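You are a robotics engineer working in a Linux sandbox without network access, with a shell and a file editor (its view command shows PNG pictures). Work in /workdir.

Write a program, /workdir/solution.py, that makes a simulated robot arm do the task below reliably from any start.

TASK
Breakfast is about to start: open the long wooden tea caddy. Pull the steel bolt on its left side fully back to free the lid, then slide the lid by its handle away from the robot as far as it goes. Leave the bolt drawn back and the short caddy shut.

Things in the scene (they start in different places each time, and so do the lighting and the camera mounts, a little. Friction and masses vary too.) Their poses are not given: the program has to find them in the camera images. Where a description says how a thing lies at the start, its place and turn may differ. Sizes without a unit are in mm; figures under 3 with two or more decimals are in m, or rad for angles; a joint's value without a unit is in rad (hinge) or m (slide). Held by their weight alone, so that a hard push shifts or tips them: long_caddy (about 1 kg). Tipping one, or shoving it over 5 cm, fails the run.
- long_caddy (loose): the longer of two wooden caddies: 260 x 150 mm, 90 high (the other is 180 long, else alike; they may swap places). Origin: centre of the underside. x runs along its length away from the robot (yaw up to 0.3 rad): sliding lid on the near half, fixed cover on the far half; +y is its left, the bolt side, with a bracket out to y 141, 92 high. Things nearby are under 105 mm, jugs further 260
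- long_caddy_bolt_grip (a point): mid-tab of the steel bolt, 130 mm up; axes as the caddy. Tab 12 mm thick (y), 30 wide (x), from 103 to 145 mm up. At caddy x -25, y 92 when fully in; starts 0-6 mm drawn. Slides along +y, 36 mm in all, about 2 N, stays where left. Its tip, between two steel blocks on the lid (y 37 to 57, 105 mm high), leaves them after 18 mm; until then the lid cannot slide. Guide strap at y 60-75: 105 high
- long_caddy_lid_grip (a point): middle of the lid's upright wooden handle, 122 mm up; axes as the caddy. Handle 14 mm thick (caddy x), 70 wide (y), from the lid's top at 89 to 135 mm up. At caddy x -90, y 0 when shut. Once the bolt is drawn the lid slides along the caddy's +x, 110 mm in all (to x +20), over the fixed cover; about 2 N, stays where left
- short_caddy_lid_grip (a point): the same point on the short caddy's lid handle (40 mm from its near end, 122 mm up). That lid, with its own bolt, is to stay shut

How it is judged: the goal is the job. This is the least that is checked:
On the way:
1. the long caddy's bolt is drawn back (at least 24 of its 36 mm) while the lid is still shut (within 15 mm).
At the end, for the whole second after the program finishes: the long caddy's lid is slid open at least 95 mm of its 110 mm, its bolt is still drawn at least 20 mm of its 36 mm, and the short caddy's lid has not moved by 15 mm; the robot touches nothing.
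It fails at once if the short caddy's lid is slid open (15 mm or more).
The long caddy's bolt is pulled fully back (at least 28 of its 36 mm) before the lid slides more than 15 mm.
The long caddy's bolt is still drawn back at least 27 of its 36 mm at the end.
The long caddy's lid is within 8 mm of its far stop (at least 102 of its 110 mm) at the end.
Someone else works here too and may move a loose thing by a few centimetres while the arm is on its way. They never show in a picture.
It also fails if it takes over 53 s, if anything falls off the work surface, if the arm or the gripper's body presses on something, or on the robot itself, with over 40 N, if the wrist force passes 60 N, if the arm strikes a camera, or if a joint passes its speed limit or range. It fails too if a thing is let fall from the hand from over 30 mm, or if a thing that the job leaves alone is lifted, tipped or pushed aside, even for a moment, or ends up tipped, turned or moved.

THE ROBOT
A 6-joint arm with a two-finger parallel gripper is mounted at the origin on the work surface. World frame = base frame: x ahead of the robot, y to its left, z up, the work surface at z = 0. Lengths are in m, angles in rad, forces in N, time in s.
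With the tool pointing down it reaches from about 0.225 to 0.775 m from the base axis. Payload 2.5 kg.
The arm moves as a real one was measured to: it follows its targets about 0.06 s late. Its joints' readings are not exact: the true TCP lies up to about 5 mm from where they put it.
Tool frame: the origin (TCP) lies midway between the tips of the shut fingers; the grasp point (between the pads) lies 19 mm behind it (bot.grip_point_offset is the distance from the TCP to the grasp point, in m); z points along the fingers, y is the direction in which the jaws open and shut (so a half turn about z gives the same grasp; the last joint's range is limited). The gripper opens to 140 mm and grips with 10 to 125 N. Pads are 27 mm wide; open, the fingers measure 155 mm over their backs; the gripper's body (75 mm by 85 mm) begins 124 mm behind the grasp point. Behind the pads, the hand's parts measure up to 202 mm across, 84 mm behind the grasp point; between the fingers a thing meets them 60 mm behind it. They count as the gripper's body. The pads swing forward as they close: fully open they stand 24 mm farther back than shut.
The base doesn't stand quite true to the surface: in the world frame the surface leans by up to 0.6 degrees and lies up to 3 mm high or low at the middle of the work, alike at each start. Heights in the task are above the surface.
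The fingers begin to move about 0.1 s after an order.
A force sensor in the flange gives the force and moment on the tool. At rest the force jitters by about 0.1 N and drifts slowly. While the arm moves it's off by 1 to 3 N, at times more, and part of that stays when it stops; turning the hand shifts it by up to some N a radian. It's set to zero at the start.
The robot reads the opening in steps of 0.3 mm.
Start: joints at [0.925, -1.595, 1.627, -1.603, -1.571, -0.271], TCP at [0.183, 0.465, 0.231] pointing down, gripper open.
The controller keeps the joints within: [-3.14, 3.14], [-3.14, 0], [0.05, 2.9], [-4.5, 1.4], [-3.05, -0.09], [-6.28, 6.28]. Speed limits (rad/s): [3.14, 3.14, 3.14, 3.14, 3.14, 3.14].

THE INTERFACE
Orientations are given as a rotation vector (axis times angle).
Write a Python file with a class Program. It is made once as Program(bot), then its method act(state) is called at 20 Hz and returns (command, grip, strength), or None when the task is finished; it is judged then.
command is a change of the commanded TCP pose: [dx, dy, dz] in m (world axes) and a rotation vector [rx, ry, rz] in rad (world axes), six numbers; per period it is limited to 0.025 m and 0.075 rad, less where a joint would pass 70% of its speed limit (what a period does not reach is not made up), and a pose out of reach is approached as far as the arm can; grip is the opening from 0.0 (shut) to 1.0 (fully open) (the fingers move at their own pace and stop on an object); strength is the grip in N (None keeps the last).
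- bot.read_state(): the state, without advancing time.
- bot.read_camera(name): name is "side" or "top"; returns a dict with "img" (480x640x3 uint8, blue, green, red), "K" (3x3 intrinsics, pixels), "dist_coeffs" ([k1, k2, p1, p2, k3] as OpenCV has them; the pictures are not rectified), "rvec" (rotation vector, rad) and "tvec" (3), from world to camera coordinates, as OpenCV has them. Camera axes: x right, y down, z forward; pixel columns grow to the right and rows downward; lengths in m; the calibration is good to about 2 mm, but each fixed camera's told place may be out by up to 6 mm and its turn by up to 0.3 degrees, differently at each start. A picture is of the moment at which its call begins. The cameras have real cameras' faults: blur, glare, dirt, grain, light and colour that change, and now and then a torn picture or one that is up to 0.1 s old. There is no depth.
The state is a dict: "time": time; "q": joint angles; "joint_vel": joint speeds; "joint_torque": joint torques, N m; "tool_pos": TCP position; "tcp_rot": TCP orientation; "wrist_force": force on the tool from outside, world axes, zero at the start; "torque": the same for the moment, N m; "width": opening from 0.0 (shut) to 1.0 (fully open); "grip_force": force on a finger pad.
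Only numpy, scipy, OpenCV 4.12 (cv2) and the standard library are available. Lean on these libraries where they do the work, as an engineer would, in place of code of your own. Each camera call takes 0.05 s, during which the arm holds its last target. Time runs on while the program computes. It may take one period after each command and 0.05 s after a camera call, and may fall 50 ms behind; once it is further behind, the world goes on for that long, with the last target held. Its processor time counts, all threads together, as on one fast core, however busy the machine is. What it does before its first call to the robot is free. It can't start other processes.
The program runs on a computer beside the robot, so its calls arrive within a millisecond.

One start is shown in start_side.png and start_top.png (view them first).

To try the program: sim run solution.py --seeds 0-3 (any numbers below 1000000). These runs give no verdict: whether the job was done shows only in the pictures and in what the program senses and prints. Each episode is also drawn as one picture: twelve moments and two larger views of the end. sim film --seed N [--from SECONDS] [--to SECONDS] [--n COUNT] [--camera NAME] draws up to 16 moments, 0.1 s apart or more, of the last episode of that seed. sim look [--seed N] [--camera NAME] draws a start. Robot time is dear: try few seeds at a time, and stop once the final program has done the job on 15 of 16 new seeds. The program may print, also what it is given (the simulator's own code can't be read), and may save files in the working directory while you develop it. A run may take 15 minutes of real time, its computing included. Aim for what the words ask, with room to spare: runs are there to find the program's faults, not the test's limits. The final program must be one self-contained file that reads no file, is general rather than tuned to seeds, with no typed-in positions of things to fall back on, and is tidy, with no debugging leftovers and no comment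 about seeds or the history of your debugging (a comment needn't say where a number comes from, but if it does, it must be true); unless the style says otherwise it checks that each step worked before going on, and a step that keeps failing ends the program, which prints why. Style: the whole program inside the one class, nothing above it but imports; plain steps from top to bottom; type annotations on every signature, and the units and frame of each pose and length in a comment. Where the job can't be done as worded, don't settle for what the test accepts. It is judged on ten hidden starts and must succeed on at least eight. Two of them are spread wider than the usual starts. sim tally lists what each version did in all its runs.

View /workdir/start_side.png

View /workdir/start_top.png

```bash
cd /workdir; ls -la; sim --help; sim run --help; sim look --help; sim film --help; nproc; python3 -c "import cv2,scipy,numpy;print(cv2.__version__,scipy.__version__,numpy.__version__)"
```

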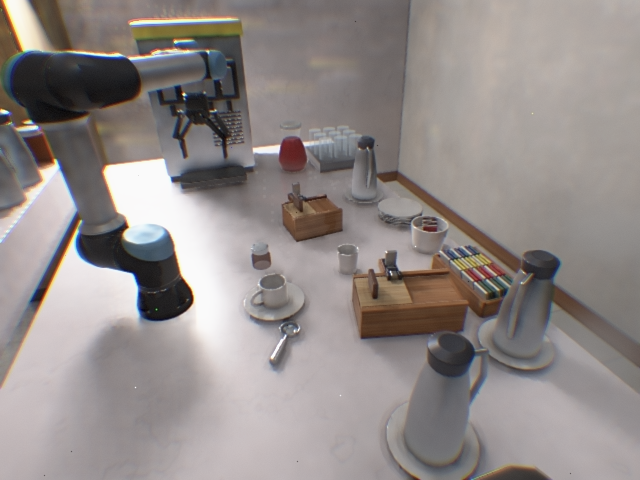

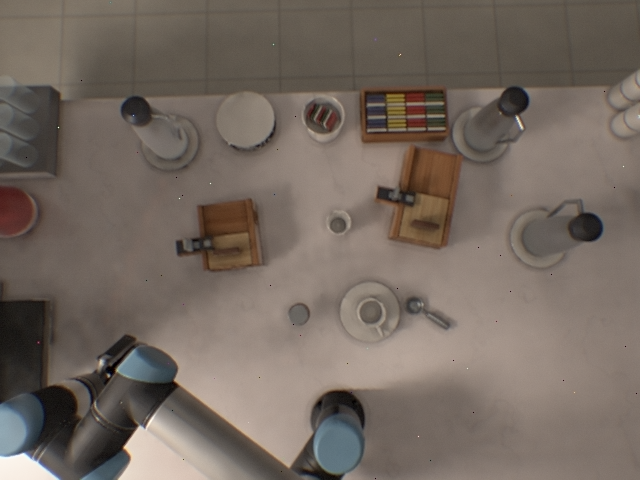

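```text
total 716
drwxr-xr-x  3 agent agent   4096 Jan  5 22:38 .
drwxr-xr-x 23 root  root    4096 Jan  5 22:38 ..
drwxr-xr-x  2 agent agent   4096 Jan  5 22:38 pics
-rw-r--r--  1 agent agent 363099 Jan  1  1970 start_side.png
-rw-r--r--  1 agent agent 356269 Jan  1  1970 start_top.png
usage: sim [-h] {run,look,film,tally} ...

positional arguments:
  {run,look,film,tally}

options:
  -h, --help            show this help message and exit
usage: sim run [-h] [--seeds SEEDS] [--film] program

positional arguments:
  program

options:
  -h, --help     show this help message and exit
  --seeds SEEDS
  --film
usage: sim look [-h] [--seed SEED] [--camera CAMERA]

options:
  -h, --help       show this help message and exit
  --seed SEED
  --camera CAMERA
usage: sim film [-h] [--seed SEED] [--from START] [--to STOP] [--n N]
                [--camera CAMERA]

options:
  -h, --help       show this help message and exit
  --seed SEED
  --from START
  --to STOP
  --n N
  --camera CAMERA
4
4.12.0 1.16.1 2.3.5
```

```bash
cd /workdir; mkdir -p data; cat > cap.py <<'E'
import numpy as np, pickle, os, time
class Program:
    def __init__(s,bot):
        s.bot=bot
    def act(s,state):
        d={'state':state,'top':[],'side':[]}
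        for i in range(4):
            for c in('top','side'): d[c].append(s.bot.read_camera(c))
        key='%.5f'%d['top'][0]['tvec'][0]
        print(key,state,s.bot.grip_point_offset)
        for c in('top','side'): print({k:v for k,v in d[c][0].items() if k!='img'})
        pickle.dump(d,open('data/c_%s.pkl'%key,'wb'))
        return None
E
sim run cap.py --seeds 0-7; ls data pics; sim tally
```

```text
seed 0: ran (1.7 s)
  peaks (forces smoothed over 0.04 s; joint_speed as a share of its limit): {'wrist_N': 0.02, 'joint_speed': 0.0}
  printed:
    0.00098 {'time': 0.0, 'q': array([ 0.924696, -1.5945  ,  1.627212, -1.6035  , -1.5708  , -0.27132 ]), 'joint_vel': array([ 0.00179233, -0.00108246, -0.00335192, -0.00158581, -0.00258577,
           -0.00017757]), 'joint_torque': array([-4.68168351e-02, -2.27966968e+01, -2.36776711e+01, -2.67180467e+00,
           -7.54376983e-03,  1.90353905e-02]), 'tool_pos': array([0.18303962, 0.4652965 , 0.23119296]), 'tcp_rot': array([ 2.59639164e+00,  1.76870467e+00, -1.05363049e-05]), 'wrist_force': array([0., 0., 0.]), 'torque': array([-5.66847797e-05, -7.97572960e-04,  4.82460178e-04]), 'grip_force': 0.0, 'width': 1.0001} 0.0188
    {'K': array([[431.4       ,   0.        , 329.14666667],
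           [  0.        , 430.93333333, 240.1       ],
           [  0.        ,   0.        ,   1.        ]]), 'dist_coeffs': array([-5.457e-02,  6.415e-02,  2.800e-04, -1.000e-05, -2.073e-02]), 'rvec': array([ 2.16417593, -2.18071961,  0.09244754]), 'tvec': array([9.77678602e-04, 4.83050231e-01, 1.19524528e+00])}
    {'K': array([[392.41,   0.  , 322.59],
           [  0.  , 391.91, 239.52],
           [  0.  ,   0.  ,   1.  ]]), 'dist_coeffs': array([-5.412e-02,  6.110e-02, -9.800e-04, -9.000e-05, -2.060e-02]), 'rvec': array([ 2.06425259, -0.29668946,  0.17804899]), 'tvec': array([-0.45962274,  0.14867717,  1.07118533])}
seed 1: ran (1.7 s)
  peaks (forces smoothed over 0.04 s; joint_speed as a share of its limit): {'wrist_N': 0.02, 'joint_speed': 0.0}
  printed:
    0.02028 {'time': 0.0, 'q': array([ 0.924696, -1.5945  ,  1.6272  , -1.6035  , -1.5708  , -0.271296]), 'joint_vel': array([-0.00077418,  0.00072676, -0.00280452, -0.00019563,  0.00455605,
            0.00306078]), 'joint_torque': array([ -0.03650407, -22.85905804, -23.65413381,  -2.66474218,
             0.04500781,   0.04429885]), 'tool_pos': array([0.18304219, 0.46529991, 0.23119886]), 'tcp_rot': array([2.59641604e+00, 1.76867568e+00, 7.31632265e-06]), 'wrist_force': array([0., 0., 0.]), 'torque': array([0.00924432, 0.00616253, 0.00348336]), 'grip_force': 0.0, 'width': 1.0001} 0.0188
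    {'K': array([[431.4       ,   0.        , 329.14666667],
           [  0.        , 430.93333333, 240.1       ],
           [  0.        ,   0.        ,   1.        ]]), 'dist_coeffs': array([-5.457e-02,  6.415e-02,  2.800e-04, -1.000e-05, -2.073e-02]), 'rvec': array([ 2.14379974, -2.18912792,  0.0982462 ]), 'tvec': array([0.02028446, 0.47690114, 1.21452724])}
    {'K': array([[392.41,   0.  , 322.59],
           [  0.  , 391.91, 239.52],
           [  0.  ,   0.  ,   1.  ]]), 'dist_coeffs': array([-5.412e-02,  6.110e-02, -9.800e-04, -9.000e-05, -2.060e-02]), 'rvec': array([ 2.07178265, -0.33497644,  0.1536053 ]), 'tvec': array([-0.44778186,  0.16974752,  1.06968186])}
seed 2: ran (1.7 s)
  peaks (forces smoothed over 0.04 s; joint_speed as a share of its limit): {'wrist_N': 0.02, 'joint_speed': 0.0}
  printed:
    -0.01001 {'time': 0.0, 'q': array([ 0.924708, -1.5945  ,  1.6272  , -1.6035  , -1.5708  , -0.271296]), 'joint_vel': array([-0.00123701, -0.00159045,  0.0027249 ,  0.00129792,  0.00275771,
           -0.00290658]), 'joint_torque': array([-4.66459934e-02, -2.29009780e+01, -2.36795296e+01, -2.67275272e+00,
           -3.22858039e-03, -3.42436486e-02]), 'tool_pos': array([0.18303661, 0.46530211, 0.23119886]), 'tcp_rot': array([2.59640543e+00, 1.76869126e+00, 7.31634433e-06]), 'wrist_force': array([0., 0., 0.]), 'torque': array([-0.00014191,  0.001343  ,  0.00101275]), 'grip_force': 0.0, 'width': 1.0001} 0.0188
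    {'K': array([[431.4       ,   0.        , 329.14666667],
           [  0.        , 430.93333333, 240.1       ],
           [  0.        ,   0.        ,   1.        ]]), 'dist_coeffs': array([-5.457e-02,  6.415e-02,  2.800e-04, -1.000e-05, -2.073e-02]), 'rvec': array([ 2.19544241, -2.16693437,  0.12266995]), 'tvec': array([-0.01000605,  0.48375634,  1.22262534])}
    {'K': array([[392.41,   0.  , 322.59],
           [  0.  , 391.91, 239.52],
           [  0.  ,   0.  ,   1.  ]]), 'dist_coeffs': array([-5.412e-02,  6.110e-02, -9.800e-04, -9.000e-05, -2.060e-02]), 'rvec': array([ 2.09727376, -0.32137946,  0.18881267]), 'tvec': array([-0.47019116,  0.15476067,  1.07340924])}
seed 3: ran (1.7 s)
  peaks (forces smoothed over 0.04 s; joint_speed as a share of its limit): {'wrist_N': 0.02, 'joint_speed': 0.0}
  printed:
    0.01348 {'time': 0.0, 'q': array([ 0.924708, -1.5945  ,  1.6272  , -1.6035  , -1.570788, -0.271296]), 'joint_vel': array([-0.00184822,  0.00192688,  0.00077093,  0.00203671, -0.00022433,
           -0.00203501]), 'joint_torque': array([-8.64490859e-02, -2.29714076e+01, -2.36902434e+01, -2.61939916e+00,
            1.92127574e-02, -6.80704367e-03]), 'tool_pos': array([0.18303331, 0.4653046 , 0.23119886]), 'tcp_rot': array([-2.59639984e+00, -1.76868745e+00, -1.26705206e-06]), 'wrist_force': array([0., 0., 0.]), 'torque': array([-0.00727754,  0.00113986,  0.00554785]), 'grip_force': 0.0, 'width': 1.0001} 0.0188
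    {'K': array([[431.4       ,   0.        , 329.14666667],
           [  0.        , 430.93333333, 240.1       ],
           [  0.        ,   0.        ,   1.        ]]), 'dist_coeffs': array([-5.457e-02,  6.415e-02,  2.800e-04, -1.000e-05, -2.073e-02]), 'rvec': array([ 2.20451381, -2.15478887,  0.0525511 ]), 'tvec': array([0.01348258, 0.46185524, 1.2336549 ])}
    {'K': array([[392.41,   0.  , 322.59],
           [  0.  , 391.91, 239.52],
           [  0.  ,   0.  ,   1.  ]]), 'dist_coeffs': array([-5.412e-02,  6.110e-02, -9.800e-04, -9.000e-05, -2.060e-02]), 'rvec': array([ 2.06697067, -0.30939229,  0.18835108]), 'tvec': array([-0.44610886,  0.15552606,  1.05176896])}
seed 4: ran (1.7 s)
  peaks (forces smoothed over 0.04 s; joint_speed as a share of its limit): {'wrist_N': 0.02, 'joint_speed': 0.0}
  printed:
    0.01523 {'time': 0.0, 'q': array([ 0.924708, -1.5945  ,  1.6272  , -1.6035  , -1.5708  , -0.271296]), 'joint_vel': array([-0.00046921,  0.00095137, -0.00069089, -0.00169781, -0.00120413,
            0.00070527]), 'joint_torque': array([ -0.05493965, -22.93787657, -23.69045644,  -2.65389367,
            -0.04575883,  -0.0260111 ]), 'tool_pos': array([0.18303661, 0.46530211, 0.23119886]), 'tcp_rot': array([2.59640543e+00, 1.76869126e+00, 7.31634433e-06]), 'wrist_force': array([0., 0., 0.]), 'torque': array([ 0.00129098, -0.00241456,  0.01129896]), 'grip_force': 0.0, 'width': 1.0001} 0.0188
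    {'K': array([[431.4       ,   0.        , 329.14666667],
           [  0.        , 430.93333333, 240.1       ],
           [  0.        ,   0.        ,   1.        ]]), 'dist_coeffs': array([-5.457e-02,  6.415e-02,  2.800e-04, -1.000e-05, -2.073e-02]), 'rvec': array([ 2.16836688, -2.14265921,  0.08545048]), 'tvec': array([0.01522815, 0.48657499, 1.21255999])}
    {'K': array([[392.41,   0.  , 322.59],
           [  0.  , 391.91, 239.52],
           [  0.  ,   0.  ,   1.  ]]), 'dist_coeffs': array([-5.412e-02,  6.110e-02, -9.800e-04, -9.000e-05, -2.060e-02]), 'rvec': array([ 2.0847138 , -0.26309019,  0.14450819]), 'tvec': array([-0.4380299 ,  0.14509169,  1.11360318])}
seed 5: ran (1.7 s)
  peaks (forces smoothed over 0.04 s; joint_speed as a share of its limit): {'wrist_N': 0.02, 'joint_speed': 0.0}
  printed:
    0.00677 {'time': 0.0, 'q': array([ 0.924708, -1.5945  ,  1.6272  , -1.603512, -1.5708  , -0.271308]), 'joint_vel': array([ 0.00094491,  0.00398943, -0.00144464, -0.00335371,  0.00165271,
           -0.00023593]), 'joint_torque': array([-5.02356403e-02, -2.30250375e+01, -2.37380896e+01, -2.63197453e+00,
           -5.85227161e-02,  2.21532633e-02]), 'tool_pos': array([0.18303909, 0.46530541, 0.23120006]), 'tcp_rot': array([-2.59639544e+00, -1.76870726e+00, -2.51688531e-05]), 'wrist_force': array([0., 0., 0.]), 'torque': array([-0.01087402, -0.00382451, -0.00092771]), 'grip_force': 0.0, 'width': 1.0001} 0.0188
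    {'K': array([[431.4       ,   0.        , 329.14666667],
           [  0.        , 430.93333333, 240.1       ],
           [  0.        ,   0.        ,   1.        ]]), 'dist_coeffs': array([-5.457e-02,  6.415e-02,  2.800e-04, -1.000e-05, -2.073e-02]), 'rvec': array([ 2.16551968, -2.19975658,  0.10372303]), 'tvec': array([0.0067715 , 0.47068704, 1.21015039])}
    {'K': array([[392.41,   0.  , 322.59],
           [  0.  , 391.91, 239.52],
           [  0.  ,   0.  ,   1.  ]]), 'dist_coeffs': array([-5.412e-02,  6.110e-02, -9.800e-04, -9.000e-05, -2.060e-02]), 'rvec': array([ 2.05368623, -0.33867565,  0.16094897]), 'tvec': array([-0.43773145,  0.1890648 ,  1.07234297])}
seed 6: ran (1.7 s)
  peaks (forces smoothed over 0.04 s; joint_speed as a share of its limit): {'wrist_N': 0.02, 'joint_speed': 0.0}
  printed:
    -0.00837 {'time': 0.0, 'q': array([ 0.924696, -1.5945  ,  1.6272  , -1.6035  , -1.570812, -0.271296]), 'joint_vel': array([-0.00206995,  0.00327237,  0.00063819, -0.00199085, -0.00068015,
            0.00098215]), 'joint_torque': array([-6.97276105e-02, -2.29428960e+01, -2.36826761e+01, -2.60932737e+00,
            4.22846128e-02,  2.12781160e-02]), 'tool_pos': array([0.18304549, 0.46529743, 0.23119886]), 'tcp_rot': array([2.59640665e+00, 1.76866929e+00, 1.33654567e-05]), 'wrist_force': array([0., 0., 0.]), 'torque': array([ 0.00134497, -0.00727707,  0.0050178 ]), 'grip_force': 0.0, 'width': 1.0001} 0.0188
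    {'K': array([[431.4       ,   0.        , 329.14666667],
           [  0.        , 430.93333333, 240.1       ],
           [  0.        ,   0.        ,   1.        ]]), 'dist_coeffs': array([-5.457e-02,  6.415e-02,  2.800e-04, -1.000e-05, -2.073e-02]), 'rvec': array([ 2.19098184, -2.16874679,  0.07231074]), 'tvec': array([-0.0083708 ,  0.48447283,  1.21525635])}
    {'K': array([[392.41,   0.  , 322.59],
           [  0.  , 391.91, 239.52],
           [  0.  ,   0.  ,   1.  ]]), 'dist_coeffs': array([-5.412e-02,  6.110e-02, -9.800e-04, -9.000e-05, -2.060e-02]), 'rvec': array([ 2.06419812, -0.2582915 ,  0.18505194]), 'tvec': array([-0.45180619,  0.15399056,  1.08037461])}
seed 7: ran (1.7 s)
  peaks (forces smoothed over 0.04 s; joint_speed as a share of its limit): {'wrist_N': 0.02, 'joint_speed': 0.0}
  printed:
    0.00959 {'time': 0.0, 'q': array([ 0.924696, -1.5945  ,  1.6272  , -1.603512, -1.5708  , -0.271308]), 'joint_vel': array([-0.00154356,  0.00021271,  0.00056087,  0.00029308,  0.00358631,
           -0.0023229 ]), 'joint_torque': array([ -0.0561745 , -22.8892781 , -23.72122206,  -2.56397402,
            -0.03966816,  -0.06612328]), 'tool_pos': array([0.18304468, 0.46530321, 0.23120006]), 'tcp_rot': array([-2.59640605e+00, -1.76869169e+00, -2.51688677e-05]), 'wrist_force': array([0., 0., 0.]), 'torque': array([ 0.00857547, -0.00298905, -0.00791777]), 'grip_force': 0.0, 'width': 1.0001} 0.0188
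    {'K': array([[431.4       ,   0.        , 329.14666667],
           [  0.        , 430.93333333, 240.1       ],
           [  0.        ,   0.        ,   1.        ]]), 'dist_coeffs': array([-5.457e-02,  6.415e-02,  2.800e-04, -1.000e-05, -2.073e-02]), 'rvec': array([ 2.18635451, -2.12668   ,  0.08696584]), 'tvec': array([0.00958535, 0.48057081, 1.19502763])}
    {'K': array([[392.41,   0.  , 322.59],
           [  0.  , 391.91, 239.52],
           [  0.  ,   0.  ,   1.  ]]), 'dist_coeffs': array([-5.412e-02,  6.110e-02, -9.800e-04, -9.000e-05, -2.060e-02]), 'rvec': array([ 2.07312767, -0.32904511,  0.14651876]), 'tvec': array([-0.4290495 ,  0.16006939,  1.0945427 ])}
8 run
data:
c_-0.00837.pkl
c_-0.01001.pkl
c_0.00098.pkl
c_0.00677.pkl
c_0.00959.pkl
c_0.01348.pkl
c_0.01523.pkl
c_0.02028.pkl

pics:
version 1, cap.py: 8 runs, on seeds 0-7; peak wrist force 0 N, highest fall 0 mm, largest shift of a thing to be left alone 0 mm
The program as it stands hasn't run.
```

```bash
cd /workdir; i=0; for k in 0.00098 0.02028 -0.01001 0.01348 0.01523 0.00677 -0.00837 0.00959; do mv data/c_$k.pkl data/s$i.pkl; i=$((i+1)); done
cat > v.py <<'E'
import pickle,cv2,numpy as np
for c,(x0,y0,x1,y1) in (('top',(130,70,530,330)),('side',(220,140,540,380))):
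    L=[]
    for i in range(8):
        d=pickle.load(open(f'data/s{i}.pkl','rb'))
        im=d[c][0]['img'][y0:y1,x0:x1]
        L.append(cv2.resize(im,None,fx=2.4 if c=='top' else 3,fy=2.4 if c=='top' else 3,interpolation=cv2.INTER_CUBIC))
    for h in (0,1):
        M=L[4*h:4*h+4]
        cv2.imwrite(f'pics/{c}{h}.png',np.vstack([np.hstack(M[:2]),np.hstack(M[2:])]))
E
python3 v.py
```

View /workdir/pics/top0.png

View /workdir/pics/top1.png

View /workdir/pics/side0.png

View /workdir/pics/side1.png

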